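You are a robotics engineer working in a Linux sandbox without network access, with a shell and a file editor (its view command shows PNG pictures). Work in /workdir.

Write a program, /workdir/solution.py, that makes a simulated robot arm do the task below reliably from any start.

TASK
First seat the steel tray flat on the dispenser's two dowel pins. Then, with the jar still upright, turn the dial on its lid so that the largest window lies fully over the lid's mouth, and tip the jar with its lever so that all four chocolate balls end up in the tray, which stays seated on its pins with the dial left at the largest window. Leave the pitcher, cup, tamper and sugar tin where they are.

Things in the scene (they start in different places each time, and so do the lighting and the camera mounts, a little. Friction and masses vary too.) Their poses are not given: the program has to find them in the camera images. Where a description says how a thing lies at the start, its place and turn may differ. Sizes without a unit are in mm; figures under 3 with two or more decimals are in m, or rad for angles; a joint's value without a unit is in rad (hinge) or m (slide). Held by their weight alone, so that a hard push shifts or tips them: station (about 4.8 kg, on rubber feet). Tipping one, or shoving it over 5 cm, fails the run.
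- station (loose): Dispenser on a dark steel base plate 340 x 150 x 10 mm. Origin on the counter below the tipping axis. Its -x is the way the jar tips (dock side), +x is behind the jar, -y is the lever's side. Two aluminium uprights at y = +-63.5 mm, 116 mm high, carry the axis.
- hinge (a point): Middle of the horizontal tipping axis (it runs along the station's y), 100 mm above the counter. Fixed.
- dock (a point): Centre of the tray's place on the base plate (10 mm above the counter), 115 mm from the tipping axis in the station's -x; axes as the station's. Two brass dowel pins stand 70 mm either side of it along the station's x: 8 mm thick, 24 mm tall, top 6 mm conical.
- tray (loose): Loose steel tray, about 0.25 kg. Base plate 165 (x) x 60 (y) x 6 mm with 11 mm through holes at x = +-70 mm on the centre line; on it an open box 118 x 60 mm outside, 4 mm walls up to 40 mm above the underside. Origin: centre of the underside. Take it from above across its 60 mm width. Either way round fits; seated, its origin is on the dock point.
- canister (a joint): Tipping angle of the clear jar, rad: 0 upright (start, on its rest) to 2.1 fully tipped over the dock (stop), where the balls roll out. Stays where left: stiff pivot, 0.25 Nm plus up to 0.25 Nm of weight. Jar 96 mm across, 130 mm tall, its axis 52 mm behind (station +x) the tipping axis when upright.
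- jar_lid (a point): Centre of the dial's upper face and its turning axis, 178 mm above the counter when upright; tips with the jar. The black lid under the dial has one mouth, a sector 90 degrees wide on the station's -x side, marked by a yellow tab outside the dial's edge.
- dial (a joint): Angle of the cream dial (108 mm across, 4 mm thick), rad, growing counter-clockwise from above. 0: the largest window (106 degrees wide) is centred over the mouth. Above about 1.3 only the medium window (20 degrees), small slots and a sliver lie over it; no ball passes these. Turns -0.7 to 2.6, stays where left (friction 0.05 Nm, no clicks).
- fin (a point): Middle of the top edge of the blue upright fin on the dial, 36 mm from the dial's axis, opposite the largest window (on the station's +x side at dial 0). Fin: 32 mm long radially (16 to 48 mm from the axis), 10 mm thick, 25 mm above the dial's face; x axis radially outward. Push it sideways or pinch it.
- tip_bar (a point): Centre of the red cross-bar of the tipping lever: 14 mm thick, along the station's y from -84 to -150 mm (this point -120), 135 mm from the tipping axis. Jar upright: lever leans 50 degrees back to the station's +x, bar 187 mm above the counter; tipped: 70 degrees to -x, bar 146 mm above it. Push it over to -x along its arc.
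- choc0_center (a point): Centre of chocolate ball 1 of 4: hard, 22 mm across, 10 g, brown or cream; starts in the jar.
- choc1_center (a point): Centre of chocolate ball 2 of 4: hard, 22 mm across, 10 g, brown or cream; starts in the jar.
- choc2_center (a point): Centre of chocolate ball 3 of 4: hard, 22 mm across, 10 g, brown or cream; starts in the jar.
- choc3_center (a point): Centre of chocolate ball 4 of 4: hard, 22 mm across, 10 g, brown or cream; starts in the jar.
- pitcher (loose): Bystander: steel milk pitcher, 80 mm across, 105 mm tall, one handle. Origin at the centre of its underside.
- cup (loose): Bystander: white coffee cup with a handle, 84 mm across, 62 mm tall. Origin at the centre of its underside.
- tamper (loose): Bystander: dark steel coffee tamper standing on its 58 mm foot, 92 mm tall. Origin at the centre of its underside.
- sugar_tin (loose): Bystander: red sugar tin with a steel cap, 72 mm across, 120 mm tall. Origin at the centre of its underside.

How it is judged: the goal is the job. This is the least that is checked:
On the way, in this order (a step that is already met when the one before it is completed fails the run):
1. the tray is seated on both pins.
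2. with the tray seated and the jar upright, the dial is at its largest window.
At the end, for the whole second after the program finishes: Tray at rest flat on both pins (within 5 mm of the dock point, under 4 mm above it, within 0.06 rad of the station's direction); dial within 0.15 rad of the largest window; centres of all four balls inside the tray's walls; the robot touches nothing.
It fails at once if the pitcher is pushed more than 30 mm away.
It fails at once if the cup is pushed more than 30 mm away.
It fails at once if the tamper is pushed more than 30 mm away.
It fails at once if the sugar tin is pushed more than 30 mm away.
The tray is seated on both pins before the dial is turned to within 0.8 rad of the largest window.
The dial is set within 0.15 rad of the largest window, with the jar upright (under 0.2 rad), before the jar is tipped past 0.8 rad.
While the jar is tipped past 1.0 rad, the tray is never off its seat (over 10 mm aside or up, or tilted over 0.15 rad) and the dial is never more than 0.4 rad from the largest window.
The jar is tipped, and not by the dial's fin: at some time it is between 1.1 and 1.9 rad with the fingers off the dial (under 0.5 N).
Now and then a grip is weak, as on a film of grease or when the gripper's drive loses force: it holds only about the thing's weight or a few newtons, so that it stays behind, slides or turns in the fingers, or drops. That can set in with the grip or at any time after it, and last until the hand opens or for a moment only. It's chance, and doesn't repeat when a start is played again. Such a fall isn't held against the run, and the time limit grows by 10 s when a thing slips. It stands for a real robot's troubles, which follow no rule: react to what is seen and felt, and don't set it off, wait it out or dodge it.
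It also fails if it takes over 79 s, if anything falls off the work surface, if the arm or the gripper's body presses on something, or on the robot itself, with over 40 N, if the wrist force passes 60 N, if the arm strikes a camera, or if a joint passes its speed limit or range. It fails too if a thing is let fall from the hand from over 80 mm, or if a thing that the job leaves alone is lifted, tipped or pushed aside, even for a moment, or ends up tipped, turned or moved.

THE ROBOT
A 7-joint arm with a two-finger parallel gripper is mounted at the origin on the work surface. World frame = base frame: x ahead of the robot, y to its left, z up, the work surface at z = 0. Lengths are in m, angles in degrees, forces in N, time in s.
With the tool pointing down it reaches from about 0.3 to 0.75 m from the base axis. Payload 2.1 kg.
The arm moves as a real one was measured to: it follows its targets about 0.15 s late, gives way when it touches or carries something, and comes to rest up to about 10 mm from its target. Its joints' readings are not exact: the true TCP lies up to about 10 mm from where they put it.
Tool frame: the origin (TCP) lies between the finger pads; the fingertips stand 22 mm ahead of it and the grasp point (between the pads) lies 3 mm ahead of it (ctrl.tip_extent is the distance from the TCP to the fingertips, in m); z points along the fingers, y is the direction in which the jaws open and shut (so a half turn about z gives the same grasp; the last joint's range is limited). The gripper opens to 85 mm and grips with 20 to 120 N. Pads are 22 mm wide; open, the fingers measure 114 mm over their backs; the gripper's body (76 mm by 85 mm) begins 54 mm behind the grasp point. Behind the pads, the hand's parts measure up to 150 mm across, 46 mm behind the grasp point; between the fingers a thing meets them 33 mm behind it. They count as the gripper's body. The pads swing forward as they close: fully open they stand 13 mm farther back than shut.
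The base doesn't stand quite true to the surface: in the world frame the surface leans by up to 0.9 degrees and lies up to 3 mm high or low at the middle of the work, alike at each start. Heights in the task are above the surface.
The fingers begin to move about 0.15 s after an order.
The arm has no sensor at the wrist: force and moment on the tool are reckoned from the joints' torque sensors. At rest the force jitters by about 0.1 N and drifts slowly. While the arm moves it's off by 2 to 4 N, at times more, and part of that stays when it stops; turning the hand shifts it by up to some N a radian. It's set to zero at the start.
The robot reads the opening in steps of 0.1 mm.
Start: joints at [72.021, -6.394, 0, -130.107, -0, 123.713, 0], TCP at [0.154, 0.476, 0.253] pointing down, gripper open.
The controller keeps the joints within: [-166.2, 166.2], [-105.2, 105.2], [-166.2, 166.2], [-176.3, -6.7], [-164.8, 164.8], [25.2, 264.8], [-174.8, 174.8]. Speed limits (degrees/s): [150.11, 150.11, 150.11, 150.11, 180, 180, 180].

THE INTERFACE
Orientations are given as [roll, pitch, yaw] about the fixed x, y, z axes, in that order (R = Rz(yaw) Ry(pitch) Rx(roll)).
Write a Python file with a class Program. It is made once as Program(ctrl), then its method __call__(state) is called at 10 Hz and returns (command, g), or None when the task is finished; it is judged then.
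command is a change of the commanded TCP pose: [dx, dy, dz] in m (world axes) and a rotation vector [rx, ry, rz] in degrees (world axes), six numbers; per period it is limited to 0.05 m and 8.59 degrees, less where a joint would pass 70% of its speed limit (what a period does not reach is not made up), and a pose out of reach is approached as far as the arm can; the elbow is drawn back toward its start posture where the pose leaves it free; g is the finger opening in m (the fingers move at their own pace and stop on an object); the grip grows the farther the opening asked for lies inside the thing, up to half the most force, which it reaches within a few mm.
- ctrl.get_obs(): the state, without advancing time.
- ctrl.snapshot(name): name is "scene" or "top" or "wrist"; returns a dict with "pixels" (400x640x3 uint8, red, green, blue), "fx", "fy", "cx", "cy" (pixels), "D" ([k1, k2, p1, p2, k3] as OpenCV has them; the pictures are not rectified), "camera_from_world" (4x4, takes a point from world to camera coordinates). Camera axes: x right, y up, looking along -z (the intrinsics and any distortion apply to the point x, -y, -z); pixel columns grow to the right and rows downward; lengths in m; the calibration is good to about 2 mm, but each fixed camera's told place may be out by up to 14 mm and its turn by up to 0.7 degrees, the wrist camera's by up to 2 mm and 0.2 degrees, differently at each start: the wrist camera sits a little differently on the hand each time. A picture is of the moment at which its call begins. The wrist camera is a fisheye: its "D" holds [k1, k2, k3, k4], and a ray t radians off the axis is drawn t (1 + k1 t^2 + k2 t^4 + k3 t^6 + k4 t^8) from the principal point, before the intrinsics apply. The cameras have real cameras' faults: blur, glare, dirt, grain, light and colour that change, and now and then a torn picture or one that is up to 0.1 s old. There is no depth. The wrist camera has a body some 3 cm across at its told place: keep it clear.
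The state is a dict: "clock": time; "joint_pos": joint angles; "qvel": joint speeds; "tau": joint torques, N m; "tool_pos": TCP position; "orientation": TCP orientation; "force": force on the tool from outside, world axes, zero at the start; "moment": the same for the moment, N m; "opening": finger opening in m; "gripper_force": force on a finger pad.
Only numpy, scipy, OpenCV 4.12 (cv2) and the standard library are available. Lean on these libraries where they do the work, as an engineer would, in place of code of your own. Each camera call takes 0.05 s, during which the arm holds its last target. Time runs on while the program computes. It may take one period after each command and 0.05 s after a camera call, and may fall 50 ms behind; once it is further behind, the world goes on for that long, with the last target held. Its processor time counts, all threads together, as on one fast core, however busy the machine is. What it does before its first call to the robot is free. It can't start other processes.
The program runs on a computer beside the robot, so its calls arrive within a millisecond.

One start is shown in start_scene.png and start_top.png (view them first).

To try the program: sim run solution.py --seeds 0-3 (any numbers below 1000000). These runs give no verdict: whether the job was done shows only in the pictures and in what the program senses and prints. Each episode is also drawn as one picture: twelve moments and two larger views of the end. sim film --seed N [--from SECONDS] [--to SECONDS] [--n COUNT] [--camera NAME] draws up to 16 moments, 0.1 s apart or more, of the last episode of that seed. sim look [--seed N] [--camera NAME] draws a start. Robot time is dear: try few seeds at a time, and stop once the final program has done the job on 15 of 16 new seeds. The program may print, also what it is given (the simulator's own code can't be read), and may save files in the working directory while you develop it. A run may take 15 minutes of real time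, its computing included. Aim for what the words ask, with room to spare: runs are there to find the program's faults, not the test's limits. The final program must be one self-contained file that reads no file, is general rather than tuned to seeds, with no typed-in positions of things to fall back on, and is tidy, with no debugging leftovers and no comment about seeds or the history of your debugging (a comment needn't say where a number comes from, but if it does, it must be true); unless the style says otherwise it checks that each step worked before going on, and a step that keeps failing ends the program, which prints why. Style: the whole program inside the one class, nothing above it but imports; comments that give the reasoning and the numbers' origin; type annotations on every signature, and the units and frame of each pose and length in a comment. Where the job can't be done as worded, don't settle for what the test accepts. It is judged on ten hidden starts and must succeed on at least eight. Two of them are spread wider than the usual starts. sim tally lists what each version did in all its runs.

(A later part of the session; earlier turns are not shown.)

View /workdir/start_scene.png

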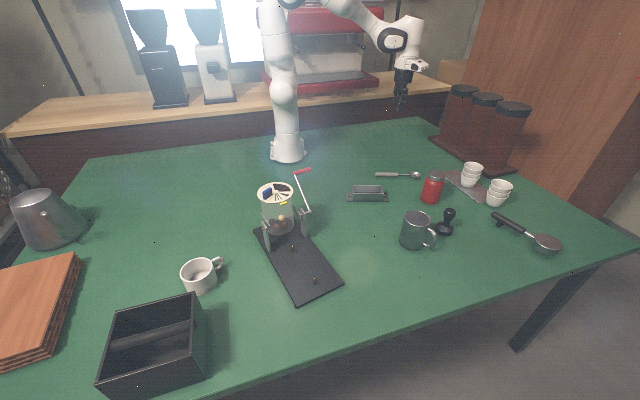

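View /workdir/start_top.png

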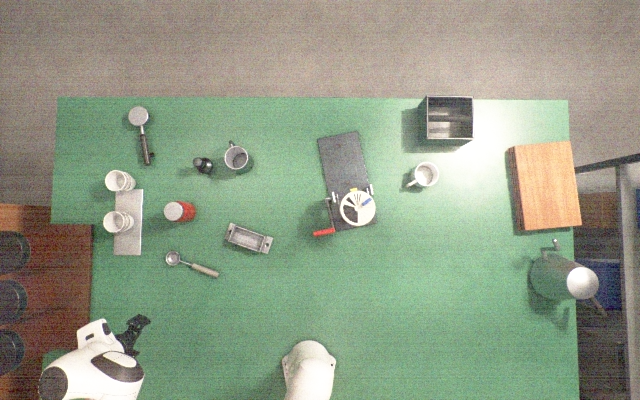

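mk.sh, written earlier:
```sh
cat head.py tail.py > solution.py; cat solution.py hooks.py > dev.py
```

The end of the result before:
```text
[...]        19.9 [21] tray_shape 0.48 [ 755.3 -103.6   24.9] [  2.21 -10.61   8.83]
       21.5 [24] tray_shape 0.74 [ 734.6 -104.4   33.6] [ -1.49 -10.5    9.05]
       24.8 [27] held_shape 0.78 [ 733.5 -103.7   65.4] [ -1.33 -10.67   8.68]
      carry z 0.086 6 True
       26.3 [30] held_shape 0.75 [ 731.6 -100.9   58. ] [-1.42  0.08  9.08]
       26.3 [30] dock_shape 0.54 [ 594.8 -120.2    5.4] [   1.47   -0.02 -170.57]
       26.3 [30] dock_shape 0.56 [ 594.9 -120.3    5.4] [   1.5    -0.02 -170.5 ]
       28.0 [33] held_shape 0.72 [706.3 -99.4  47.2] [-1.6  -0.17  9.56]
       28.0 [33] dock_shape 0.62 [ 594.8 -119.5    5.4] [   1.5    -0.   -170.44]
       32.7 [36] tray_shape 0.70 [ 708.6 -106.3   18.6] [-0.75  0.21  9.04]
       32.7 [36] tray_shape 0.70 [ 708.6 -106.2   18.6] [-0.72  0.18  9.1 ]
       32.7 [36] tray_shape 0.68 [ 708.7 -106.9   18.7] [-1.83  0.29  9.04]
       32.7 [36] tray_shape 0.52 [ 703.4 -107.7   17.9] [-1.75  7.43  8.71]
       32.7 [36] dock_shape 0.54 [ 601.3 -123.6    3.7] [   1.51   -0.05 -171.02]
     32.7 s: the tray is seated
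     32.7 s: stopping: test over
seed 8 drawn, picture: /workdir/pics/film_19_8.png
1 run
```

```bash
cd /workdir && sh mk.sh; cat head.py
```

```bash
cd /workdir && head -c 29000 tail.py; ls
```

```text
from typing import Any, Callable, Generator, Iterable, Iterator, NamedTuple, Optional, Sequence

import cv2
import numpy as np
from scipy.ndimage import maximum_filter
from scipy.spatial import ConvexHull
from scipy.spatial.transform import Rotation


class Program:
    """Seats the tray, sets the dial, tips the jar and counts the balls in the tray.

    Lengths are in m, angles in rad, forces in N and times in s unless a comment says
    otherwise. A pose is a 4x4 matrix that takes a point from a thing's own frame to the
    world (robot base) frame, unless a comment names another frame. The things' frames and
    sizes are those of the task sheet.

    The fixed cameras are out by centimetres, so they only say where to look. Each thing is
    then measured by fitting its edges to a wrist picture taken from close to where the hand
    will work, which cancels most of the error in the joint readings. The job is written as
    generators that yield one command per control period.
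    """

    Steps = Generator[tuple, None, Any]

    # Station frame.
    DOCK = np.array([-0.115, 0.0, 0.010])
    HINGE = np.array([0.0, 0.0, 0.100])
    LID = np.array([0.052, 0.0, 0.178])  # centre of the dial's face, jar upright
    PLATE_X = (-0.225, 0.115)  # ends of the 340 mm plate, measured in wrist pictures
    PIN_HEIGHT = 0.024  # above the dock point
    BAR_Y = -0.120
    LEVER_LENGTH = 0.135
    LEVER_LEAN = np.radians(50.0)  # from the vertical toward +x, jar upright
    FULL_TIP = 2.1
    FIN_RADIUS = 0.034  # where the pads meet the fin, which spans 16 to 48 mm

    # Radius and height of a cylinder around each bystander. The pitcher's takes in its handle,
    # whichever way that points.
    TIN, PITCHER, TAMPER = (0.038, 0.120), (0.075, 0.105), (0.030, 0.092)

    # The arm's links (length, offset, twist in quarter turns) are those of a Franka arm, and
    # reproduce the reported TCP. Friction (Nm) and stiffness (Nm/rad at the joints; N/m and
    # Nm/rad at the flange) were fitted to logged free moves.
    LINKS = ((0, 0.333, 0), (0, 0, -1), (0, 0.316, 1), (0.0825, 0, 1), (-0.0825, 0.384, -1),
             (0, 0, 1), (0.088, 0, 1))
    FLANGE = 0.107
    JOINT_FRICTION = np.array([0.65, 1.45, 0.65, 0.62, 0.74, 0.71, 0.31])
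    JOINT_STIFFNESS = np.array([36.0, 27.0, 45.0, 22.0, 31.0, 22.0, 9.0])
    FLANGE_STIFFNESS = np.repeat([625.0, 11.5], 3)

    PERIOD = 0.1
    TIME_LIMIT = 79.0
    REACH = 0.75  # from the base's axis, tool pointing down
    TRAVEL_Z = 0.250  # TCP height at which the fingertips clear the fin (203 mm) by 25 mm
    WRIST_RANGE = np.radians(165.0)  # the last joint's limit less 10 degrees
    OPEN = 0.085
    TRAY_OPEN = 0.074  # 7 mm to spare on each side of the tray
    TRAY_GRIP = 0.050  # 10 mm inside the tray, for the full grip
    TRAY_GRASP_Z = 0.0275  # TCP above the tray's underside: fingertips 12 mm above it
    GOOD_FIT = 0.3

    class Failure(Exception):
        """A step that could not be done; the message says why."""

    class Setback(Failure):
        """A step that went wrong in a way that another try may mend."""

    class Shape(NamedTuple):
        """What the cameras can see of a thing, in its own frame."""

        points: np.ndarray  # N x 3, samples along its sharp edges
        tangents: np.ndarray  # N x 3, the edges' unit directions there
        rounded: list  # vertices of convex parts that show only an outline
        solids: list  # face planes (F x 4) of convex parts that hide what is behind them

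    class Fit(NamedTuple):
        """A measured pose."""

        pose: np.ndarray
        score: float  # 0 to 1: how much of the expected edges the picture shows

    class View:
        """A picture rectified to a pinhole camera with OpenCV's axes."""

        def __init__(self, pixels: np.ndarray, matrix: np.ndarray, camera: np.ndarray,
                     hand: np.ndarray, fingers: Sequence[np.ndarray]) -> None:
            """`pixels` are RGBA, clear outside the picture; `fingers` are the world corners of
            convex blocks to be masked out."""
            self.camera = camera  # pose of the camera
            self.hand = hand  # pose of the TCP when the picture was taken
            self.projection = matrix @ np.linalg.inv(camera)[:3]
            self.rgb = cv2.GaussianBlur(pixels[..., :3].astype(np.float32), (0, 0), 0.8)
            mask = cv2.erode(pixels[..., 3], np.ones((7, 7), np.uint8))
            for block in fingers:
                cv2.fillConvexPoly(mask, cv2.convexHull(self.project(block).astype(np.int32)), 0)
            self.valid = mask == 255
            # Brightness, greenness and red minus blue. Colour is weighted up because a
            # shadow changes it less than a true edge does.
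            mix = np.array([[1 / 3, 1 / 3, 1 / 3], [-0.8, 1.6, -0.8], [0.6, 0.0, -0.6]])
            self.channels = cv2.transform(self.rgb, mix)
            self.slope_u = cv2.Sobel(self.channels, cv2.CV_32F, 1, 0, scale=1 / 8)
            self.slope_v = cv2.Sobel(self.channels, cv2.CV_32F, 0, 1, scale=1 / 8)
            sparse = np.s_[::6, ::6]
            slope = np.sqrt((self.slope_u[sparse] ** 2 + self.slope_v[sparse] ** 2).sum(-1))
            self.grain = float(np.median(slope[self.valid[sparse]]))  # grey levels per pixel

        def project(self, points: np.ndarray) -> np.ndarray:
            """Pixels (column, row) of world points."""
            rays = points @ self.projection[:, :3].T + self.projection[:, 3]
            return rays[..., :2] / np.maximum(rays[..., 2:], 1e-3)

        def inside(self, pixels: np.ndarray) -> np.ndarray:
            """Which of the pixels lie in the picture."""
            rows, columns = self.valid.shape
            u, v = np.moveaxis(np.clip(pixels, 0, [columns - 1, rows - 1]).astype(int), -1, 0)
            return self.valid[v, u]

        @staticmethod
        def sample(image: np.ndarray, pixels: np.ndarray) -> np.ndarray:
            """The image's values at an N x M x 2 array of pixels."""
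            return cv2.remap(image, pixels.astype(np.float32), None, cv2.INTER_LINEAR)

    def __init__(self, ctrl: Any) -> None:
        cv2.setNumThreads(1)
        self.ctrl = ctrl
        self.rectifiers: dict = {}
        self._build_shapes()
        self.state: dict = ctrl.get_obs()
        self.wanted = [self._tcp(self.state)] * 3  # the last three TCP poses asked for
        self.sent = self.wanted[0]  # the TCP pose that the controller has been given
        self.error_sum = np.zeros(6)  # shift and rotation vector, world axes
        self.sliding = np.zeros(7)  # which way each joint is being driven, -1 to 1
        self.load = 0.0  # weight in the hand
        self.grip = self.OPEN  # finger opening asked for
        self.station = np.eye(4)
        self.bystanders = np.zeros((0, 4))  # upright cylinders: world x, y, radius, height
        self.steps = self._run()

    def __call__(self, state: dict) -> Optional[tuple]:
        self.state = state
        return next(self.steps, None)

    # ------------------------------------------------------------------ geometry

    @staticmethod
    def _pose(position: Sequence[float] = (0, 0, 0), yaw: float = 0.0,
              pitch: float = 0.0, roll: float = 0.0) -> np.ndarray:
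        pose = np.eye(4)
        pose[:3, :3] = Rotation.from_euler("xyz", [roll, pitch, yaw]).as_matrix()
        pose[:3, 3] = position
        return pose

    @staticmethod
    def _apply(pose: np.ndarray, points: Sequence) -> np.ndarray:
        return np.asarray(points) @ pose[:3, :3].T + pose[:3, 3]

    @staticmethod
    def _yaw(pose: np.ndarray) -> float:
        return float(np.arctan2(pose[1, 0], pose[0, 0]))

    @staticmethod
    def _wrap(angle: float, period: float = 2 * np.pi) -> float:
        return (angle + period / 2) % period - period / 2

    @staticmethod
    def _difference(goal: np.ndarray, start: np.ndarray) -> np.ndarray:
        """The shift and the rotation vector, in world axes, from one pose to another."""
        turn = Rotation.from_matrix(goal[:3, :3] @ start[:3, :3].T).as_rotvec()
        return np.r_[goal[:3, 3] - start[:3, 3], turn]

    @staticmethod
    def _moved(pose: np.ndarray, change: Sequence[float]) -> np.ndarray:
        """The pose after a shift and a rotation about its origin, both in world axes."""
        result = pose.copy()
        result[:3, 3] += change[:3]
        result[:3, :3] = Rotation.from_rotvec(change[3:]).as_matrix() @ pose[:3, :3]
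        return result

    def _raised(self, pose: np.ndarray, height: float) -> np.ndarray:
        return self._pose((0, 0, height)) @ pose

    # ------------------------------------------------------------------ shapes

    @staticmethod
    def _rectangle(x0: float, x1: float, y0: float, y1: float, z: float) -> np.ndarray:
        return np.array([[x0, y0, z], [x1, y0, z], [x1, y1, z], [x0, y1, z], [x0, y0, z]])

    @staticmethod
    def _circle(x: float, z: float, radius: float, sides: int = 24) -> np.ndarray:
        angles = np.linspace(0, 2 * np.pi, sides + 1)
        return np.c_[x + radius * np.cos(angles), radius * np.sin(angles), np.full(sides + 1, z)]

    def _box(self, x0: float, x1: float, y0: float, y1: float, z0: float, z1: float) -> np.ndarray:
        return np.vstack([self._rectangle(x0, x1, y0, y1, z)[:4] for z in (z0, z1)])

    @staticmethod
    def _faces(vertices: np.ndarray) -> np.ndarray:
        return np.unique(ConvexHull(vertices).equations.round(6), axis=0)

    @staticmethod
    def _along(lines: Sequence[np.ndarray], spacing: float) -> tuple[np.ndarray, np.ndarray]:
        """Sample points and unit tangents of polylines; at least one on each segment."""
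        starts = np.vstack([line[:-1] for line in lines])
        spans = np.vstack([np.diff(line, axis=0) for line in lines])
        lengths = np.linalg.norm(spans, axis=1)
        counts = np.maximum(1, np.round(lengths / spacing)).astype(int)
        segment = np.repeat(np.arange(len(counts)), counts)
        share = np.concatenate([(np.arange(count) + 0.5) / count for count in counts])
        return (starts[segment] + spans[segment] * share[:, None],
                spans[segment] / lengths[segment, None])

    def _shape(self, lines: Sequence[np.ndarray], spacing: float,
               rounded: Sequence[np.ndarray] = (), solids: Sequence[np.ndarray] = ()) -> Shape:
        return self.Shape(*self._along(lines, spacing), list(rounded),
                          [self._faces(solid) for solid in solids])

    def _bar_point(self, tip: float) -> np.ndarray:
        """Centre of the lever's bar in the station frame with the jar tipped by `tip`."""
        lean = self.LEVER_LEAN - tip
        return self.HINGE + [self.LEVER_LENGTH * np.sin(lean), self.BAR_Y,
                             self.LEVER_LENGTH * np.cos(lean)]

    def _build_shapes(self) -> None:
        """Full shapes for fitting, and sketches of their level edges for searching."""
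        # In wrist pictures the walls' tops are bevelled by about 0.6 mm.
        rim = self._rectangle(-0.0584, 0.0584, -0.0294, 0.0294, 0.040)
        inner_rim = self._rectangle(-0.0556, 0.0556, -0.0266, 0.0266, 0.040)
        flanges = [self._rectangle(side * 0.059, side * 0.0825, -0.030, 0.030, 0.006)[:4]
                   for side in (-1, 1)]
        holes = [self._circle(side * 0.070, 0.006, 0.0055, 12) for side in (-1, 1)]
        self.tray_sketch = self._shape([rim, *flanges], 0.008)
        solids = [self._box(-0.0825, 0.0825, -0.030, 0.030, 0.0, 0.006),
                  self._box(-0.0584, 0.0584, -0.0294, 0.0294, 0.0, 0.040)]
        underside = self._rectangle(-0.0825, 0.0825, -0.030, 0.030, 0.0)
        self.tray_shape = self._shape([rim, inner_rim, *flanges, *holes, underside], 0.004,
                                      solids=solids)
        # From close up the brushed steel inside shows false edges, so a held tray is fitted by
        # its outline and the end under the camera, whose flange counts twice.
        self.held_shape = self._shape(
            [rim, inner_rim[3:], flanges[0], flanges[0], flanges[0][[0, 3]], holes[0]], 0.003,
            solids=solids)

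        plate = self._rectangle(*self.PLATE_X, -0.075, 0.075, self.DOCK[2])
        dial = self._circle(self.LID[0], self.LID[2], 0.054, 48)
        bar_x, _, bar_z = self._bar_point(0.0)
        bar = np.vstack([self._circle(bar_x, y, 0.007, 12)[:-1, [0, 2, 1]] + [0, 0, bar_z]
                         for y in (-0.084, -0.150)])
        # The pins' tips are about 3 mm across in wrist pictures.
        pins = [np.vstack([self._circle(self.DOCK[0] + side * 0.070, z, radius, 12)[:-1]
                           for z, radius in ((0.010, 0.004), (0.028, 0.004), (0.034, 0.0015))])
                for side in (-1, 1)]
        # The jar with its lid, and the uprights with the jar's brackets.
        clutter = [np.vstack([self._circle(self.LID[0], z, 0.054, 12) for z in (0.04, 0.178)]),
                   self._box(-0.020, 0.020, -0.075, -0.050, 0.010, 0.116),
                   self._box(-0.020, 0.020, 0.050, 0.075, 0.010, 0.116)]
        self.station_sketch = self._shape(
            [plate[[1, 0, 3, 2]], dial[::2],
             self._rectangle(bar_x - 0.007, bar_x + 0.007, -0.150, -0.084, bar_z)], 0.016)
        self.station_shape = self._shape([plate, dial], 0.007, [bar, *pins], clutter)
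        self.dock_shape = self._shape([plate], 0.005, pins, clutter)

        # Dial frame: origin at the centre of its face, x toward the fin. The large window's
        # sides run from about 12 to 42 mm out in wrist pictures.
        fin = self._box(0.016, 0.048, -0.005, 0.005, 0.0, 0.025)
        window = [np.outer([0.012, 0.042], [-np.cos(half), np.sin(half), 0.0])
                  for half in np.radians([-53.0, 53.0])]
        self.disc_shape = self._shape([self._circle(0.0, 0.0, 0.054, 72)], 0.005)
        self.dial_shape = self._shape([self._circle(0.0, 0.0, 0.054, 72), *window], 0.003,
                                      [fin], [fin])

    # ------------------------------------------------------------------ pictures

    def _rectifier(self, name: str, shot: dict) -> tuple[np.ndarray, tuple]:
        """Pinhole intrinsics and the pixel maps that rectify a camera's pictures to them."""
        if name not in self.rectifiers:
            told = np.array([[shot["fx"], 0, shot["cx"]], [0, shot["fy"], shot["cy"]], [0, 0, 1]])
            # Rectified, the fisheye's field needs a wider canvas at the same focal length.
            border = (90, 50) if name == "wrist" else (4, 4)
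            matrix = told.copy()
            matrix[:2, 2] += border
            rows, columns = shot["pixels"].shape[:2]
            lens = cv2.fisheye if name == "wrist" else cv2
            self.rectifiers[name] = matrix, lens.initUndistortRectifyMap(
                told, np.array(shot["D"], float), np.eye(3), matrix,
                (columns + 2 * border[0], rows + 2 * border[1]), cv2.CV_32FC1)
        return self.rectifiers[name]

    def _view(self, name: str) -> View:
        """A picture of a still scene. The median of three frames drops a torn or stale one."""
        first = self.ctrl.snapshot(name)
        state, shot = self.ctrl.get_obs(), self.ctrl.snapshot(name)
        a, b, c = first["pixels"], shot["pixels"], self.ctrl.snapshot(name)["pixels"]
        pixels = np.maximum(np.minimum(a, b), np.minimum(np.maximum(a, b), c))
        matrix, maps = self._rectifier(name, shot)
        pixels = cv2.remap(cv2.cvtColor(pixels, cv2.COLOR_RGB2RGBA), *maps, cv2.INTER_LINEAR)
        camera = np.linalg.inv(shot["camera_from_world"]) @ np.diag([1.0, -1.0, -1.0, 1.0])
        hand = self._tcp(state)
        blocks = self._hand_blocks(state["opening"]) if name == "wrist" else []
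        return self.View(pixels, matrix, camera, hand, [self._apply(hand, block) for block in blocks])

    def _hand_blocks(self, opening: float) -> list[np.ndarray]:
        """Corners, in the tool frame, of blocks that cover the gripper in wrist pictures."""
        # The pads swing back as they open: a parabola through the sheet's 13 mm at 85 mm.
        tip = self.ctrl.tip_extent - 0.013 * (opening / self.OPEN) ** 2 + 0.002
        inner = opening / 2 - 0.002
        blocks = [self._box(-0.022, 0.022, -0.045, 0.045, -0.100, -0.062)]
        for side in (-1, 1):
            blocks += [self._box(-0.013, 0.013, side * inner, side * (inner + 0.019), -0.060, tip),
                       self._box(-0.022, 0.022, side * (inner - 0.004), side * 0.080,
                                 -0.100, tip - 0.037)]
        return blocks

    def _tcp(self, state: dict) -> np.ndarray:
        roll, pitch, yaw = np.radians(state["orientation"])
        return self._pose(state["tool_pos"], yaw, pitch, roll)

    # ------------------------------------------------------------------ searching

    def _edge_field(self, view: View, corner: np.ndarray, size: np.ndarray, step: float,
                    z: float) -> tuple[np.ndarray, np.ndarray]:
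        """Edges of the picture laid on the level plane at `z`, as cos and sin of twice their
        normal's angle times a strength of 0 to 1. Cell [j, i] lies at corner + step (i, j)."""
        plane = np.array([[step, 0, corner[0]], [0, step, corner[1]], [0, 0, z], [0, 0, 1]])
        warp = (view.projection @ plane, (int(size[0]), int(size[1])))
        flags = cv2.INTER_LINEAR | cv2.WARP_INVERSE_MAP
        image = cv2.GaussianBlur(cv2.warpPerspective(view.channels, *warp, flags=flags), (0, 0), 0.7)
        valid = cv2.erode(cv2.warpPerspective(view.valid.astype(np.uint8), *warp, flags=flags),
                          np.ones((5, 5), np.uint8))
        gx, gy = (cv2.Sobel(image, cv2.CV_32F, *order, scale=1 / 8) for order in ((1, 0), (0, 1)))
        total = np.ones((1, 3))
        cos2, sin2 = cv2.transform(gx * gx - gy * gy, total), cv2.transform(2 * gx * gy, total)
        # Saturating lets a faint edge in glare count nearly as much as a strong one.
        weight = valid / (cv2.magnitude(cos2, sin2) + (2.0 * view.grain + 3.0) ** 2)
        return cos2 * weight, sin2 * weight

    def _sweep(self, view: View, sketch: Shape, low: np.ndarray, high: np.ndarray, step: float,
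               yaws: Sequence[float], z: float = 0.0) -> np.ndarray:
        """Scores [yaw, y, x] of an upright thing standing at height `z` on a grid of places."""
        columns, rows = np.round((high - low) / step).astype(int) + 1
        margin = int(np.linalg.norm(sketch.points[:, :2], axis=1).max() / step) + 2
        scores = np.zeros((len(yaws), rows, columns), np.float32)
        bins = 16
        for level in np.unique(sketch.points[:, 2]):
            cos2, sin2 = self._edge_field(view, low - margin * step,
                                          np.array([columns, rows]) + 2 * margin, step, z + level)
            # An edge along a sketch's edge scores +1 and one across it -1, so clutter scores 0.
            responses = [cv2.addWeighted(cos2, -np.cos(angle), sin2, -np.sin(angle), 0.0)
                         for angle in np.arange(bins) * 2 * np.pi / bins]
            chosen = sketch.points[:, 2] == level
            places = sketch.points[chosen, :2] @ [1, 1j] / step
            directions = np.angle(sketch.tangents[chosen, :2] @ [1, 1j])
            for score, yaw in zip(scores, yaws):
                turned = places * np.exp(1j * yaw)
                cells = np.round([turned.real + margin, turned.imag + margin,
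                                  (directions + yaw) * bins / np.pi]).astype(int)
                for i, j, k in cells.T.tolist():
                    score += responses[k % bins][j:j + rows, i:i + columns]
        return scores / len(sketch.points)

    def _peaks(self, scores: np.ndarray, low: np.ndarray, step: float, yaws: Sequence[float],
               apart: float, count: int, z: float = 0.0) -> list[Fit]:
        """The best places of a sweep that lie at least `apart` from each other, best first."""
        best = scores.max(axis=0)
        rows, columns = np.nonzero(best == maximum_filter(best, 2 * int(apart / step) + 1))
        order = np.argsort(-best[rows, columns])[:count]
        return [self.Fit(self._pose((low[0] + step * i, low[1] + step * j, z),
                                    yaws[scores[:, j, i].argmax()]), float(best[j, i]))
                for j, i in zip(rows[order], columns[order])]

    # ------------------------------------------------------------------ fitting

    def _hidden(self, view: View, points: np.ndarray, pose: np.ndarray,
                solids: Sequence[np.ndarray]) -> np.ndarray:
        """Which world points lie behind the convex solids of a thing at `pose`."""
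        inverse = np.linalg.inv(pose)
        eye = self._apply(inverse, view.camera[:3, 3])
        rays = self._apply(inverse, points) - eye
        hidden = np.zeros(len(points), bool)
        for faces in solids:
            # Shrunk by 0.3 mm, a solid does not hide its own near edges.
            outside = faces[:, :3] @ eye + faces[:, 3] + 0.0003
            approach = rays @ faces[:, :3].T + 1e-12
            crossing = -outside / approach
            enter = np.where(approach < 0, crossing, 0.0).max(axis=1)
            leave = np.where(approach > 0, crossing, 1.0).min(axis=1)
            hidden |= enter < np.minimum(leave, 1.0)
        return hidden

    def _visible_edges(self, view: View, shape: Shape, pose: np.ndarray,
                       covers: Sequence[tuple]) -> tuple[np.ndarray, np.ndarray]:
        """Points and tangents, in the thing's frame, of the edges that the view should show.
        `covers` are the (pose, solids) of other things that may be in the way."""
        points, tangents = shape.points, shape.tangents
        for vertices in shape.rounded:
            pixels = view.project(self._apply(pose, vertices)).astype(np.float32)
            hull = cv2.convexHull(pixels, returnPoints=False).ravel()
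            outline = self._along([vertices[np.r_[hull, hull[0]]]], 0.003)
            points, tangents = np.vstack([points, outline[0]]), np.vstack([tangents, outline[1]])
        world = self._apply(pose, points)
        seen = view.inside(view.project(world))
        for place, solids in [(pose, shape.solids), *covers]:
            seen &= ~self._hidden(view, world, place, solids)
        return points[seen], tangents[seen]

    def _probe(self, view: View, points: np.ndarray, tangents: np.ndarray, pose: np.ndarray,
               span: int) -> tuple[np.ndarray, np.ndarray, np.ndarray]:
        """Looks up to `span` pixels to either side of each edge point of a thing at `pose`.

        Returns how a shift and turn of the thing moves each point across its edge (N x 6,
        pixels per m or rad), and for each pixel probed (N x 2 span + 1) the exact place and
        the weight, 0 to 1, of a picture edge there that runs the right way.
        """
        world = self._apply(pose, points)
        pixels = view.project(world)
        motion = np.stack([view.project(world + 1e-5 * axis) - pixels for axis in np.eye(3)], 2) / 1e-5
        along = np.einsum("nij,nj->ni", motion, tangents @ pose[:3, :3].T)
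        normals = along[:, ::-1] * [1, -1] / (np.linalg.norm(along, axis=1, keepdims=True) + 1e-9)
        pull = np.einsum("nij,ni->nj", motion, normals)

        offsets = np.arange(-span - 1, span + 2)
        probes = pixels[:, None] + offsets[:, None] * normals[:, None]
        du, dv = view.sample(view.slope_u, probes), view.sample(view.slope_v, probes)
        nu, nv = normals.T[:, :, None, None].astype(np.float32)
        across = np.linalg.norm(du * nu + dv * nv, axis=2)
        askew = np.linalg.norm(du * nv - dv * nu, axis=2)
        before, slope, after = across[:, :-2], across[:, 1:-1], across[:, 2:]
        is_peak = (slope >= before) & (slope > after) & view.inside(probes[:, 1:-1])
        places = offsets[1:-1] + is_peak * 0.5 * (after - before) / np.maximum(
            2 * slope - before - after, 1e-6)
        strength = np.maximum(slope - 1.5 * askew[:, 1:-1] - view.grain, 0.0)
        return (np.c_[pull, np.cross(world - pose[:3, 3], pull)], places,
                is_peak * strength / (strength + 3.0 + view.grain))

    def _likely_changes(self, jacobian: np.ndarray, weights: np.ndarray,
                        prior: np.ndarray) -> list[np.ndarray]:
        """Up to four distinct pose changes that put many probed points on picture edges, by a
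        random search that narrows in stages. Walls, bevels and shadows give edges a few pixels
        apart, on which a plain descent would get stuck."""
        count, span = len(weights), weights.shape[1] // 2
        random = np.random.default_rng(0)
        motion = jacobian.T @ jacobian / count  # mean squared pixel motion of a change
        changes = random.multivariate_normal(np.zeros(6), np.linalg.inv(prior), 1500)
        for blur in (5.0, 3.5, 2.5, 1.5):
            reward = np.max([np.roll(weights, shift, axis=1) * np.exp(-0.5 * (shift / blur) ** 2)
                             for shift in range(-int(2 * blur), int(2 * blur) + 1)], axis=0)
            cells = np.clip(changes @ jacobian.T + span + 0.5, 0, 2 * span).astype(int)
            merit = (reward[np.arange(count), cells].mean(axis=1)
                     - 0.003 * np.einsum("ni,ij,nj->n", changes, prior, changes))
            ranked = changes[np.argsort(-merit)[:60]]
            jitter = np.linalg.inv(motion / (0.4 * blur) ** 2 + 4 * prior)
            changes = np.vstack([ranked, ranked.repeat(15, axis=0)
                                 + random.multivariate_normal(np.zeros(6), jitter, 900)])
        distinct = [ranked[0]]
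        for change in ranked:
            if len(distinct) < 4 and all((change - other) @ motion @ (change - other) > 2.0
                                         for other in distinct):
                distinct.append(change)
        return distinct

    def _fit(self, view: View, shape: Shape, guess: np.ndarray, spread: Sequence[float],
             covers: Sequence[tuple] = ()) -> Fit:
        """Pulls a shape's edges onto a wrist picture's. `spread` is how far the guess may be out:
        standard deviations of the shift along, and the turn about, the thing's own axes."""
        points, tangents = self._visible_edges(view, shape, guess, covers)
        best = self.Fit(guess, 0.0)
        if len(points) < 20:
            return best
        axes = np.kron(np.eye(2), guess[:3, :3])
        prior = axes @ np.diag(np.asarray(spread, float) ** -2) @ axes.T
        pixel_noise = 2.0  # well above one point's, as neighbouring points err alike
        expected, best_merit = len(points), 0.0
        jacobian, _, weights = self._probe(view, points, tangents, guess, 40)
        for change in self._likely_changes(jacobian, weights, prior):
            pose = self._moved(guess, change)
            points, tangents = self._visible_edges(view, shape, pose, covers)
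            if len(points) < 20:
                continue
            for blur in (3.0, 2.2, 1.6, 1.2, 1.2):  # pixels within which an edge attracts
                jacobian, places, weights = self._probe(view, points, tangents, pose, int(2.5 * blur))
                weights = weights * np.exp(-0.5 * (places / blur) ** 2)
                nearest = np.arange(len(points)), weights.argmax(axis=1)
                weighted = jacobian.T * weights[nearest] / pixel_noise ** 2
                pose = self._moved(pose, np.linalg.solve(
                    weighted @ jacobian + prior,
                    weighted @ places[nearest] + prior @ self._difference(guess, pose)))
            # A pose gains nothing by hiding a faint edge, and loses a little for being unlikely.
            score = float(weights[nearest].sum()) / max(expected, len(points))
            change = self._difference(pose, guess)
            merit = score - 0.003 * change @ prior @ change
            if merit > best_merit:
                best, best_merit = self.Fit(pose, score), merit
        return best

    def _locate(self, view: View, sketch: Shape, shape: Shape, guess: np.ndarray,
                reach: float, turn: float, lean: float) -> Fit:
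        """Finds a thing in a wrist picture within `reach` and `turn` of the guess, leaning
        by up to about `lean`."""
        step = 0.002
        low, high = guess[:2, 3] - reach, guess[:2, 3] + reach
        yaws = self._yaw(guess) + np.arange(-turn, turn + 1e-6, np.radians(1.5))
        scores = self._sweep(view, sketch, low, high, step, yaws, guess[2, 3])
        return max((self._fit(view, shape, peak.pose, (0.004, 0.004, 0.008, lean, lean, 0.02))
                    for peak in self._peaks(scores, low, step, yaws, 0.004, 2, guess[2, 3])),
                   key=lambda fit: fit.score)

    def _peak_of_colour(self, view: View, places: Callable[[float], np.ndarray], values: np.ndarray,
                        colour: Sequence[float], least: float) -> Optional[float]:
        """The value for which the world points `places(value)` show most of a colour (weights of
        red, green and blue); None if they nowhere stand out by `least` grey levels."""
        pixels = view.project(np.array([places(value) for value in values]))
        amount = (view.sample(view.rgb, pixels) @ colour).mean(axis=1)
        if amount.max() - np.median(amount) < least:
            return None
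        return float(np.median(values[amount > (amount.max() + np.median(amount)) / 2]))
```

```text

    # ------------------------------------------------------------------ the scene

    def _colour_map(self, view: View, low: np.ndarray, shape: tuple, step: float,
                    z: float) -> np.ndarray:
        """The picture's colours laid on a sweep's grid at height `z`."""
        plane = np.array([[step, 0, low[0]], [0, step, low[1]], [0, 0, z], [0, 0, 1]])
        return cv2.warpPerspective(view.rgb, view.projection @ plane, shape[::-1],
                                   flags=cv2.INTER_LINEAR | cv2.WARP_INVERSE_MAP)

    def _find_bystanders(self, view: View, low: np.ndarray, high: np.ndarray,
                         taken: np.ndarray) -> np.ndarray:
        """The bystanders that a picture from above shows between two world corners and away
        from the `taken` world places, as cylinders."""
        step = 0.003

        def outline(*circles: tuple[float, float]) -> np.ndarray:
            sketch = self._shape([self._circle(0.0, z, radius) for z, radius in circles], 0.02)
            return self._sweep(view, sketch, low, high, step, [0.0])[0]

        def ring(radius: float) -> np.ndarray:
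            kernel = cv2.circle(np.zeros((41, 41), np.float32), (20, 20), round(radius / step), 1.0)
            return kernel / kernel.sum()

        # Outlines alone mistake these for each other and for shadows, so each has a second
        # mark: the tin is red, the tamper dark, and a rim is a ring that is paler than the
        # green counter around it.
        rims = outline((0.105, 0.040), (0.105, 0.036))
        red, green, _ = cv2.split(self._colour_map(view, low, rims.shape, step, 0.03) + 5)
        redness = cv2.blur(red / green - 1, (9, 9))
        darkness = 1 - cv2.blur(green, (13, 13)) / cv2.filter2D(green, -1, ring(0.039))
        light = np.log(self._colour_map(view, low, rims.shape, step, 0.105)[..., 0] + 20)
        paleness = cv2.filter2D(light, -1, ring(0.036) - ring(0.048))
        tin = outline((0.120, 0.034), (0.0, 0.036)) + np.clip(4 * redness - 0.3, -0.6, 0.3)
        tamper = outline((0.012, 0.029)) + np.clip(darkness, -0.4, 0.4) - redness.clip(0, 1)
        rims += np.clip(2 * paleness, -0.3, 0.1)

        # Any rim, the cup's for one, is taken for the pitcher's.
        found = []
        for scores, most, least, size in ((tin, 1, 0.45, self.TIN), (rims, 8, 0.52, self.PITCHER),
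                                          (tamper, 2, 0.7, self.TAMPER)):
            places = [peak.pose[:2, 3] for peak in self._peaks(scores[None], low, step, [0.0], 0.05, 16)
                      if peak.score > least
                      and np.linalg.norm(taken - peak.pose[:2, 3], axis=1).min() > 0.07][:most]
            found += [[*place, *size] for place in places]
            taken = np.vstack([taken, *places])
        return np.reshape(found, (-1, 4))

    def _all_bystanders_seen(self) -> bool:
        """Whether the tin, the tamper and two rims (pitcher and cup) have been found."""
        return all(np.isclose(self.bystanders[:, 2:], size).all(axis=1).sum() >= count
                   for size, count in ((self.TIN, 1), (self.TAMPER, 1), (self.PITCHER, 2)))

    def _survey(self) -> tuple[list[np.ndarray], list[np.ndarray]]:
        """Likely poses of the station and of the tray, best first, from the fixed cameras."""
        top, scene = self._view("top"), self._view("scene")
        low, high, step = np.array([0.2, -0.6]), np.array([0.88, 0.6]), 0.004  # within and just beyond reach
        candidates = []
        for sketch, yaws in ((self.station_sketch, np.radians(np.arange(0, 360, 3))),
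                             (self.tray_sketch, np.radians(np.arange(0, 180, 5)))):
            # The scene camera decides where glare blinds the top one. The two may disagree
            # by 40 mm, so its scores are spread that far.
            spread = maximum_filter(self._sweep(scene, sketch, low, high, 2 * step, yaws),
                                    (3, 11, 11), mode=("wrap", "nearest", "nearest"))
            scores = self._sweep(top, sketch, low, high, step, yaws)
            scores += 0.7 * spread.repeat(2, 1).repeat(2, 2)[:, :scores.shape[1], :scores.shape[2]]
            candidates.append([peak.pose for peak in self._peaks(scores, low, step, yaws, 0.06, 8)])
        stations, trays = candidates
        plate = self._apply(stations[0], np.outer(np.linspace(-0.18, 0.07, 6), [1, 0, 0]))[:, :2]
        trays = [tray for tray in trays if np.linalg.norm(plate - tray[:2, 3], axis=1).min() > 0.1
                 and np.linalg.norm(tray[:2, 3]) < self.REACH + 0.03]
        if not trays:
            raise self.Failure("the fixed cameras show no tray")
        self.bystanders = self._find_bystanders(top, low, high, np.vstack([plate, trays[0][:2, 3]]))
        return stations[:2], trays[:3]

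    def _obstacles(self) -> np.ndarray:
        """The bystanders and the upright station as cylinders: world x, y, radius, height."""
        bar_x, _, bar_z = self._bar_point(0.0)
        parts = np.array(
            [[self.LID[0], 0.0, 0.056, 0.203], [-0.002, 0.0, 0.012, 0.178]]  # jar, yellow tab
            + [[0.0, y, 0.022, 0.116] for y in (-0.0635, 0.0635)]
            + [[bar_x, y, 0.012, bar_z + 0.007] for y in np.linspace(-0.084, -0.144, 4)]
            + [[share * bar_x, -0.084, 0.014, 0.115 + share * (bar_z - 0.1)]
               for share in (0.0, 0.25, 0.5, 0.75)])
        parts[:, :2] = self._apply(self.station, parts[:, :3] * [1, 1, 0])[:, :2]
        return np.vstack([parts, self.bystanders])

    def _clearance(self, places: np.ndarray, yaws: np.ndarray, z: float,
                   obstacles: np.ndarray) -> np.ndarray:
        """Level gap between the obstacles and the downward hand with the tray between its
        fingers, for TCP places (... x 2, world), hand yaws (...) and a TCP height `z`."""
        # Blocks: tool x range, tool y range, and how far their undersides lie above the TCP.
        blocks = ((-0.083, 0.083, -0.030, 0.030, -self.TRAY_GRASP_Z),  # tray
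                  (-0.012, 0.012, -0.053, 0.053, -0.020),  # fingers
                  (-0.020, 0.020, -0.071, 0.071, 0.025),  # knuckles
                  (-0.040, 0.040, -0.045, 0.045, 0.050),  # body
                  (-0.085, 0.000, -0.030, 0.020, 0.100),  # camera
                  (-0.060, 0.100, -0.060, 0.100, 0.150))  # wrist with its side grip
        offsets = ((obstacles[:, :2] @ [1, 1j] - (places @ [1, 1j])[..., None])
                   * np.exp(-1j * np.asarray(yaws))[..., None])
        x, y = offsets.real, -offsets.imag
        gaps = np.full(x.shape, 1.0)
        for x0, x1, y0, y1, underside in blocks:
            gap = np.hypot(x - np.clip(x, x0, x1), y - np.clip(y, y0, y1)) - obstacles[:, 2]
            gaps = np.where(obstacles[:, 3] + 0.010 > z + underside, np.minimum(gaps, gap), gaps)
        return gaps.min(axis=-1)

    # ------------------------------------------------------------------ moving

    def _down(self, position: Sequence[float], yaw: float) -> np.ndarray:
        """TCP pose with the fingers pointing straight down."""
        return self._pose(position, yaw, 0.0, np.pi)

    def _wrist_angle(self, position: np.ndarray, yaw: float) -> float:
        """About the last joint's angle for a downward hand at a world position and yaw."""
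        return self._wrap(np.arctan2(position[1], position[0]) - yaw)

    def _coordinates(self, hand: np.ndarray) -> np.ndarray:
        """A TCP pose as x, y, z, yaw, pitch, roll from pointing down. The yaw is unwrapped
        so that a straight line between two poses keeps the last joint within its range."""
        roll, pitch, yaw = Rotation.from_matrix(hand[:3, :3] * [1, -1, -1]).as_euler("xyz")
        yaw = np.arctan2(hand[1, 3], hand[0, 3]) - self._wrist_angle(hand[:3, 3], yaw)
        return np.r_[hand[:3, 3], yaw, pitch, roll]

    def _from_coordinates(self, values: np.ndarray) -> np.ndarray:
        return self._pose(values[:3], values[3], values[4], values[5] + np.pi)

    def _joint_axes(self) -> tuple[np.ndarray, np.ndarray]:
        """Origins and directions (7 x 3 each, world) of the joints' axes."""
        frame, frames = np.eye(4), []
        for (length, offset, twist), angle in zip(self.LINKS, np.radians(self.state["joint_pos"])):
            frame = (frame @ self._pose((length, 0, 0), roll=twist * np.pi / 2)
                     @ self._pose((0, 0, offset), angle))
            frames.append(frame)
        return np.array(frames)[:, :3, 3], np.array(frames)[:, :3, 2]

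    def _command(self, hand: np.ndarray, feedback: bool = True) -> tuple:
        """The command that takes the TCP to a pose.

        The arm is soft, and joint friction alone leaves it 5 mm and a degree off to one side
        or the other, more than the fingers or the pins have to spare. So the pose that is sent
        leads by the stretch that overcomes each joint's friction in the direction it has to
        go, plus the summed error. With `feedback` off, for contact, errors are left alone.
        """
        here = self._tcp(self.state)
        origins, axes = self._joint_axes()
        at_tcp, at_flange = (np.vstack([np.cross(axes, point - origins).T, axes.T])
                             for point in (here[:3, 3], origins[6] + self.FLANGE * axes[6]))
        inverse = np.linalg.pinv(at_tcp)
        stiffness = np.diag(self.JOINT_STIFFNESS) + at_flange.T * self.FLANGE_STIFFNESS @ at_flange

        # The arm is due at a mix of the last three poses. Weights and gains were tuned on a
        # model fitted to logged moves; the sum fades in fast moves, whose error is mostly lag.
        errors = np.array([self._difference(pose, here) for pose in self.wanted])
        error = feedback * np.array([0.21, 0.44, 0.35]) @ errors
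        fade = 1 / (1 + (np.linalg.norm(errors[2] - errors[0]) / 0.03) ** 2)
        bound = np.repeat([0.025, 0.08], 3)
        self.error_sum = np.clip(self.error_sum + 0.15 * fade * error, -bound, bound)
        # Joint steps: those the hand's motion needs, and the elbow's own drift.
        drift = np.radians(self.state["qvel"]) * self.PERIOD
        steps = inverse @ (self._difference(hand, self.wanted[-1]) + 0.2 * error
                           - at_tcp @ drift) + drift
        self.sliding = np.clip(self.sliding + steps / 0.0002, -1.0, 1.0)
        torques = self.JOINT_FRICTION * self.sliding + at_tcp[2] * self.load
        lead = self.error_sum + at_tcp @ np.linalg.solve(stiffness, torques)
        # Leading by part of the change of speed keeps the arm's mass from overshooting.
        lead[:3] += 0.7 * (hand - 2 * self.wanted[-1] + self.wanted[-2])[:3, 3]

        change = self._difference(self._moved(hand, lead), self.sent)
        change /= max(1.0, np.linalg.norm(change[:3]) / 0.049,  # the interface's limits
                      np.linalg.norm(change[3:]) / np.radians(8.5))
        self.sent = self._moved(self.sent, change)
        self.wanted = [*self.wanted[1:], hand]
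        return np.r_[change[:3], np.degrees(change[3:])], self.grip

    def _wait(self, duration: float, feedback: bool = True) -> Steps:
        for _ in range(round(duration / self.PERIOD)):
            yield self._command(self.wanted[-1], feedback)

    def _settle(self, tolerance: float = 0.002, longest: float = 1.0) -> Steps:
        """Waits until the hand is still and within `tolerance` of its target, a turn counting
        by what it does 0.1 m from the TCP."""
        scale = np.r_[1, 1, 1, 0.1, 0.1, 0.1]
        for _ in range(round(longest / self.PERIOD)):
            before = self._tcp(self.state)
            yield self._command(self.wanted[-1])
            now = self._tcp(self.state)
            if (np.linalg.norm(self._difference(self.wanted[-1], now) * scale) < tolerance
                    and np.linalg.norm(self._difference(now, before) * scale) < 0.0006):
                return

    def _stop(self) -> None:
        """Makes the present pose the target, with the next command."""
        self.wanted = [self._tcp(self.state)] * 3

    @staticmethod
    def _ease(share: Any) -> Any:
        """Goes smoothly from 0 to 1 as `share` does, at 1.5 times its pace at most."""
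        share = np.clip(share, 0.0, 1.0)
        return share * share * (3 - 2 * share)

    def _path(self, goals: Sequence[np.ndarray], speed: float) -> Iterator[np.ndarray]:
        """TCP poses, one a period, along straight legs that overlap by 0.2 s at the corners."""
        corners = np.array([self._coordinates(hand) for hand in (self.wanted[-1], *goals)])
        legs = np.diff(corners, axis=0)
        lengths = np.linalg.norm(legs[:, :3], axis=1)
        turns = np.linalg.norm(legs[:, 3:], axis=1)
        # At most `speed`, 1.5 m/s^2 and 1.35 rad/s, which is under the interface's 1.5 rad/s.
        times = np.max([1.5 * lengths / speed, np.sqrt(6 * lengths / 1.5), 1.5 * turns / 1.35,
                        np.sqrt(6 * turns / 6.0), np.full(len(legs), 0.2)], axis=0)
        begins = np.r_[0.0, np.cumsum(times - 0.2)[:-1]]
        for time in np.arange(self.PERIOD, begins[-1] + times[-1] + self.PERIOD, self.PERIOD):
            yield self._from_coordinates(corners[0] + self._ease((time - begins) / times) @ legs)

    def _follow(self, path: Iterable[np.ndarray], push: float = 20.0,
                watch: Optional[Callable[[], None]] = None) -> Steps:
        """Follows TCP poses, one a period, calling `watch` after each. A force that changes by
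        `push`, well above the 4 N sensing error, means that the hand has met something."""
        force = self.state["force"]
        for hand in path:
            yield self._command(hand)
            if watch:
                watch()
            if np.linalg.norm(self.state["force"] - force) > push:
                self._stop()
                raise self.Setback("the hand met something in its way")

    def _move(self, *goals: np.ndarray, speed: float = 0.4, push: float = 20.0,
              watch: Optional[Callable[[], None]] = None) -> Steps:
        yield from self._follow(self._path(goals, speed), push, watch)

    def _overhead(self, hand: np.ndarray) -> np.ndarray:
        """A TCP pose raised to the travel height and drawn into easy reach."""
        result = self._raised(hand, max(0.0, self.TRAVEL_Z - hand[2, 3]))
        result[:2, 3] *= min(1.0, self.REACH / np.linalg.norm(result[:2, 3]))
        return result

    def _travel(self, goal: np.ndarray) -> Steps:
        """Goes to a TCP pose over the top of everything."""
        corners = [self._overhead(hand) for hand in (self.wanted[-1], goal)
                   if hand[2, 3] < self.TRAVEL_Z - 0.005]
        yield from self._move(*corners, goal)

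    def _set_fingers(self, opening: float, feedback: bool = True) -> Steps:
        """Orders an opening and waits for the fingers to start (0.15 s) and come to rest."""
        self.grip = opening
        yield from self._wait(0.3, feedback)
        for _ in range(15):
            before = self.state["opening"]
            yield from self._wait(self.PERIOD, feedback)
            if abs(self.state["opening"] - before) < 0.0005:
                return

    def _look(self, hand: np.ndarray) -> Steps:
        """Travels to a TCP pose and returns a wrist picture from there."""
        yield from self._travel(self._overhead(hand))
        yield from self._settle(0.005)
        return self._view("wrist")

    def _note(self, text: str) -> None:
        print(f"{self.state['clock']:5.1f} s: {text}")

    # ------------------------------------------------------------------ the station

    def _over_station(self, station: np.ndarray, position: Sequence[float], yaw: float) -> np.ndarray:
        """Downward TCP pose from a position and a yaw in the frame of a station."""
        return self._down(self._apply(station, position), self._yaw(station) + yaw)

    def _measure_station(self, guesses: Sequence[np.ndarray]) -> Steps:
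        """Measures the station from above, its length across the picture."""
        for guess in guesses:
            for position in ((-0.03, -0.02, 0.30), (0.04, 0.0, 0.33)):
                view = yield from self._look(self._over_station(guess, position, -np.pi / 2))
                fit = self._locate(view, self.station_sketch, self.station_shape, guess, 0.06, 0.11, 0.02)
                if fit.score > self.GOOD_FIT:
                    self.station = fit.pose
                    return
        raise self.Failure("the wrist camera does not find the dispenser")

    def _dock(self) -> np.ndarray:
        """Pose of the seated tray, its x pointing away from the jar."""
        return self.station @ self._pose(self.DOCK, np.pi)

    def _refit_dock(self, view: View, tray: np.ndarray, along: float, across: float) -> None:
        """Improves the station's pose, known to within `along` and `across` its plate, from a
        picture that shows the tray at pose `tray` too. A poor fit leaves it as it was."""
        fit = self._fit(view, self.dock_shape, self.station,
                        (along, across, 0.003, 0.005, 0.005, 0.008), [(tray, self.tray_shape.solids)])
        if fit.score > self.GOOD_FIT:
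            self.station = fit.pose

    # ------------------------------------------------------------------ the tray

    def _grasp_pose(self, tray: np.ndarray) -> np.ndarray:
        """TCP pose that takes the tray by its middle, the tool's x along the tray's."""
        return tray @ self._pose((0, 0, self.TRAY_GRASP_Z), roll=np.pi)

    def _best_way_round(self, tray: np.ndarray) -> np.ndarray:
        """The tray's pose or its half turn, whichever leaves room for the wrist camera and
        needs the smaller turn to the dock."""
        def cost(pose: np.ndarray) -> float:
            yaw = self._yaw(pose)
            gap = self._clearance(pose[:2, 3], yaw, pose[2, 3] + self.TRAY_GRASP_Z, self._obstacles())
            return (abs(self._wrap(yaw - self._yaw(self._dock()))) + 300 * max(0.0, 0.012 - gap)
                    + 100 * (abs(self._wrist_angle(pose[:3, 3], yaw)) > self.WRIST_RANGE))

        return min((tray, tray @ self._pose(yaw=np.pi)), key=cost)

    def _measure_tray(self, guesses: Sequence[np.ndarray], reach: float, turn: float,
                      may_lean: bool) -> Steps:
        """Looks for the tray within `reach` and `turn` of each guess in turn; returns its pose
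        and the picture."""
        for guess in guesses:
            guess = self._best_way_round(guess)
            # The second place moves the counter's glare off the tray.
            for aside in ((0.0, 0.0), (0.03, 0.08)):
                place = self._apply(guess, (*aside, 0.0))
                view = yield from self._look(self._down((*place[:2], self.TRAVEL_Z), self._yaw(guess)))
                fit = self._locate(view, self.tray_sketch, self.tray_shape, guess, reach, turn, 0.015)
                if may_lean:
                    # Glare can pass for a lean, so a leaning pose has to fit clearly better.
                    leaning = self._locate(view, self.tray_sketch, self.tray_shape, fit.pose,
                                           0.02, 0.08, 0.12)
                    fit = leaning if leaning.score > fit.score + 0.06 else fit
                if fit.score > self.GOOD_FIT:
                    return self._best_way_round(fit.pose), view
        raise self.Failure("the wrist camera does not find the tray standing upright")

    def _place_bystanders(self, view: View, tray: np.ndarray, guesses: Sequence[np.ndarray]) -> None:
        """Corrects the top camera's bystanders by its error at the tray, and replaces them with
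        what the wrist picture of the tray shows."""
        place = tray[:2, 3]
        self.bystanders[:, :2] += min((place - guess[:2, 3] for guess in guesses), key=np.linalg.norm)
        near = self._find_bystanders(view, place - 0.21, place + 0.21,
                                     np.vstack([place, self._apply(self.station, self.LID)[:2]]))
        others = [other for other in self.bystanders
                  if not (np.abs(near - other) < [0.04, 0.04, 0.001, 0.001]).all(axis=1).any()]
        self.bystanders = np.vstack([near, *others])

    def _room_needed(self, tray: np.ndarray) -> Optional[np.ndarray]:
        """The shortest shift, in the tray's frame, that gives the open hand room beside the
        bystanders; None if it has room, or if no shift helps."""
        shifts = np.array([[0.0, 0.0, 0.0]] + [[length * x, length * y, 0.0]
                                               for length in (0.02, 0.04, 0.06)
                                               for x, y in ((0, 1), (0, -1), (1, 0), (-1, 0))])
        gaps = self._clearance(self._apply(tray, shifts)[:, :2], np.full(len(shifts), self._yaw(tray)),
                               self.TRAY_GRASP_Z, self._obstacles())
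        best = int(np.minimum(gaps, 0.012).argmax())
        on_counter = np.linalg.norm(tray[:2, 3] - self._dock()[:2, 3]) > 0.16
        helps = gaps[0] < 0.005 and gaps[best] > gaps[0] + 0.005
        return shifts[best] if on_counter and helps else None

    def _drag_tray(self, tray: np.ndarray, shift: np.ndarray) -> Steps:
        """Slides the tray by `shift` (its own frame) with shut fingers inside the box, where
        the hand is no wider than the tray."""
        self.grip = 0.0
        inside = tray @ self._pose((0, 0, 0.016 + self.ctrl.tip_extent), roll=np.pi)
        slack = np.sign(shift) * [0.044, 0.013, 0.0]  # from the shut fingers to the walls
        ends = [tray @ self._pose(way) @ np.linalg.inv(tray) @ inside
                for way in (shift + slack, shift)]
        yield from self._move(self._raised(inside, self.TRAVEL_Z - inside[2, 3]))
        yield from self._set_fingers(0.0)
        yield from self._move(inside, speed=0.25)
        yield from self._move(*ends, speed=0.08)
        yield from self._move(self._raised(ends[1], self.TRAVEL_Z - inside[2, 3]))

    def _check_hold(self) -> None:
        if abs(self.state["opening"] - 0.060) > 0.004:
            raise self.Setback("the tray is not between the fingers")

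    def _tray_in_hand(self, view: View) -> np.ndarray:
        """The held tray's pose in the tool frame. The pads fix all but its slide along them
        and its swing between them; too much of either is a slip."""
        self._check_hold()
        proper = np.linalg.inv(self._grasp_pose(np.eye(4)))
        fit, margin = self.Fit(view.hand @ proper, 0.0), 0.0
        for slide, swing in ((0.0, 0.0), (0.009, 0.0), (0.018, 0.0), (0.003, 0.1), (0.003, -0.1),
                             (0.003, 0.2), (0.003, -0.2), (0.003, 0.3), (0.003, -0.3)):
            other = self._fit(view, self.held_shape,
                              view.hand @ self._pose((0, 0, slide), pitch=swing) @ proper,
                              (0.002, 0.0015, 0.003, 0.005, 0.03, 0.006))
            if other.score > fit.score + margin:
                fit = other
            if fit.score > 0.7:  # higher than false fits reach
                break
            margin = 0.05  # a slip has to explain the picture clearly better
        held = np.linalg.inv(view.hand) @ fit.pose
        slip = self._difference(held, proper)
        if fit.score < self.GOOD_FIT or slip[2] > 0.014 or np.linalg.norm(slip[3:]) > 0.09:
            raise self.Setback("the tray has slipped in the fingers")
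        return held

    def _pick_tray(self, tray: np.ndarray) -> Steps:
        """Takes the tray and lifts it 30 mm; returns its pose in the tool frame."""
        self.grip = self.TRAY_OPEN
        yield from self._travel(self._raised(self._grasp_pose(tray), 0.060))
        yield from self._settle()
        fit = self._fit(self._view("wrist"), self.tray_shape, tray,
                        (0.004, 0.004, 0.004, 0.008, 0.008, 0.015))
        grasp = self._grasp_pose(fit.pose if fit.score > self.GOOD_FIT else tray)
        yield from self._move(self._raised(grasp, 0.050))
        yield from self._settle()
        yield from self._move(grasp, speed=0.08, push=8.0)
        yield from self._settle(longest=0.5)
        yield from self._set_fingers(self.TRAY_GRIP, False)
        self._check_hold()
        self.load = 2.5  # the tray's weight
        yield from self._move(self._raised(grasp, 0.030), speed=0.1, watch=self._check_hold)
        yield from self._settle(0.005)
        return self._tray_in_hand(self._view("wrist"))

    def _carry_path(self, goal: np.ndarray) -> list[np.ndarray]:
        """TCP poses, one a period, that take the held tray to above `goal` on a level curve, as
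        low as the obstacles allow so that a dropped tray stays upright. The curve is the best
        of many cubic Beziers in x, y and yaw."""
        start, end = self._coordinates(self.wanted[-1]), self._coordinates(goal)
        controls = np.tile(np.linspace(start, end, 4), (500, 1, 1))
        controls[1:, 1:3] += (np.random.default_rng(0).normal(size=(499, 2, 6))
                              * [0.08, 0.08, 0.0, 0.5, 0.0, 0.0])

        def curve(share: np.ndarray, points: np.ndarray) -> np.ndarray:
            rest = 1 - share
            return np.c_[rest ** 3, 3 * rest ** 2 * share, 3 * rest * share ** 2, share ** 3] @ points

        curves = curve(np.linspace(0, 1, 21), controls)
        places, yaws = curves[..., :2], curves[..., 3]
        # A turn counts as the way that the hand could travel meanwhile.
        ways = np.linalg.norm(np.diff(curves, axis=1) * [1, 1, 0, 0.2, 0, 0], axis=2)
        usable = ((np.linalg.norm(places, axis=2) < max(self.REACH, np.hypot(*end[:2])) + 0.01)
                  & (abs(np.arctan2(places[..., 1], places[..., 0]) - yaws) < self.WRIST_RANGE + 0.05))
        # 20 mm of room is asked for, except near an end that has less.
        from_ends = np.linalg.norm(places[:, :, None] - [start[:2], end[:2]], axis=3)
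        preference = ways.sum(axis=1) + 10 * ~usable.all(axis=1)
        # The tray's underside passes over the pins, the bystanders, or the whole station.
        for height in (0.050, 0.140, 0.225)[0 if self._all_bystanders_seen() else 1:]:
            z = self.station[2, 3] + height + self.TRAY_GRASP_Z
            gaps = self._clearance(places, yaws, z, self._obstacles())
            needed = np.minimum((gaps[0, [0, -1]] - 0.002 + 0.15 * from_ends).min(axis=2), 0.020)
            preference -= 4 * np.minimum(gaps, 0.05).mean(axis=1)
            free = (gaps >= needed).all(axis=1) & usable.all(axis=1)
            if free.any():
                break
        best = np.argmin(preference + 10 * ~free)
        controls[best, :, 2] = z
        reached = np.r_[0.0, np.cumsum(ways[best])]
        periods = int(np.ceil((0.4 + 1.5 * reached[-1] / 0.27) / self.PERIOD))  # 0.27 m/s at most
        shares = np.interp(self._ease(np.arange(periods + 1) / periods) * reached[-1], reached,
                           np.linspace(0, 1, 21))
        return [self._from_coordinates(values) for values in curve(shares, controls[best])]

    def _line_up(self, pin_in_sight: bool) -> Steps:
        """Measures the held tray and the dock in one picture, so that the errors of the camera's
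        mount and the joint readings cancel; returns the tray's pose in the tool frame."""
        yield from self._settle()
        view = self._view("wrist")
        held = self._tray_in_hand(view)
        self._refit_dock(view, view.hand @ held, 0.001, 0.004)
        if pin_in_sight:
            # Only the near pin fixes the dock's place along the plate. In the hand's shadow its
            # edges are faint, but its brass still shows.
            pin = self._circle(self.DOCK[0] + 0.070, 0.021, 0.002, 8)
            shift = self._peak_of_colour(view, lambda x: self._apply(self.station, pin + [x, 0, 0]),
                                         np.arange(-0.014, 0.014, 0.0003), (1.0, 0.0, -1.0), 5.0)
            if shift is not None:
                self.station = self.station @ self._pose((shift, 0, 0))
                self._refit_dock(view, view.hand @ held, 0.001, 0.001)
        return held

    def _dock_tray(self, held: np.ndarray) -> Steps:
        """Carries the tray to the dock and lowers it over the pins."""
        def hand(x: float, y: float, z: float) -> np.ndarray:
            return self._dock() @ self._pose((x, y, z)) @ np.linalg.inv(held)

        # 24 mm short of the jar, the camera sees the near pin past the end of the tray.
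        approach = hand(0.024, 0.0, 0.040)
        path = self._carry_path(approach)
        yield from self._move(path[0], speed=0.2, watch=self._check_hold)
        yield from self._follow(path[1:], watch=self._check_hold)
        yield from self._move(approach, speed=0.2, watch=self._check_hold)
        held = yield from self._line_up(True)
        for x, y in ((0.0, 0.0), (0.0, 0.0), (0.003, 0.0), (-0.003, 0.0), (0.0, 0.003), (0.0, -0.003)):
            yield from self._move(hand(x, y, 0.040), hand(x, y, self.PIN_HEIGHT + 0.007),
                                  speed=0.08, watch=self._check_hold)
            held = yield from self._linarmsim.py
armx.npy
data
dev.py
drop_a.py
drop_b.py
drop_c.py
dv.py
head.py
hooks.py
ident.py
kin.py
looks
m.png
m2.png
mk.sh
o1.txt
oa.txt
ob.txt
oc.txt
pics
probe.py
probe2.py
show.py
solution.py
start_scene.png
start_top.png
t1.py
t2.py
t3.py
t4.py
t5.py
t6.py
t7.py
t8.py
tail.py
tune.py
tune2.py
v1.py
```

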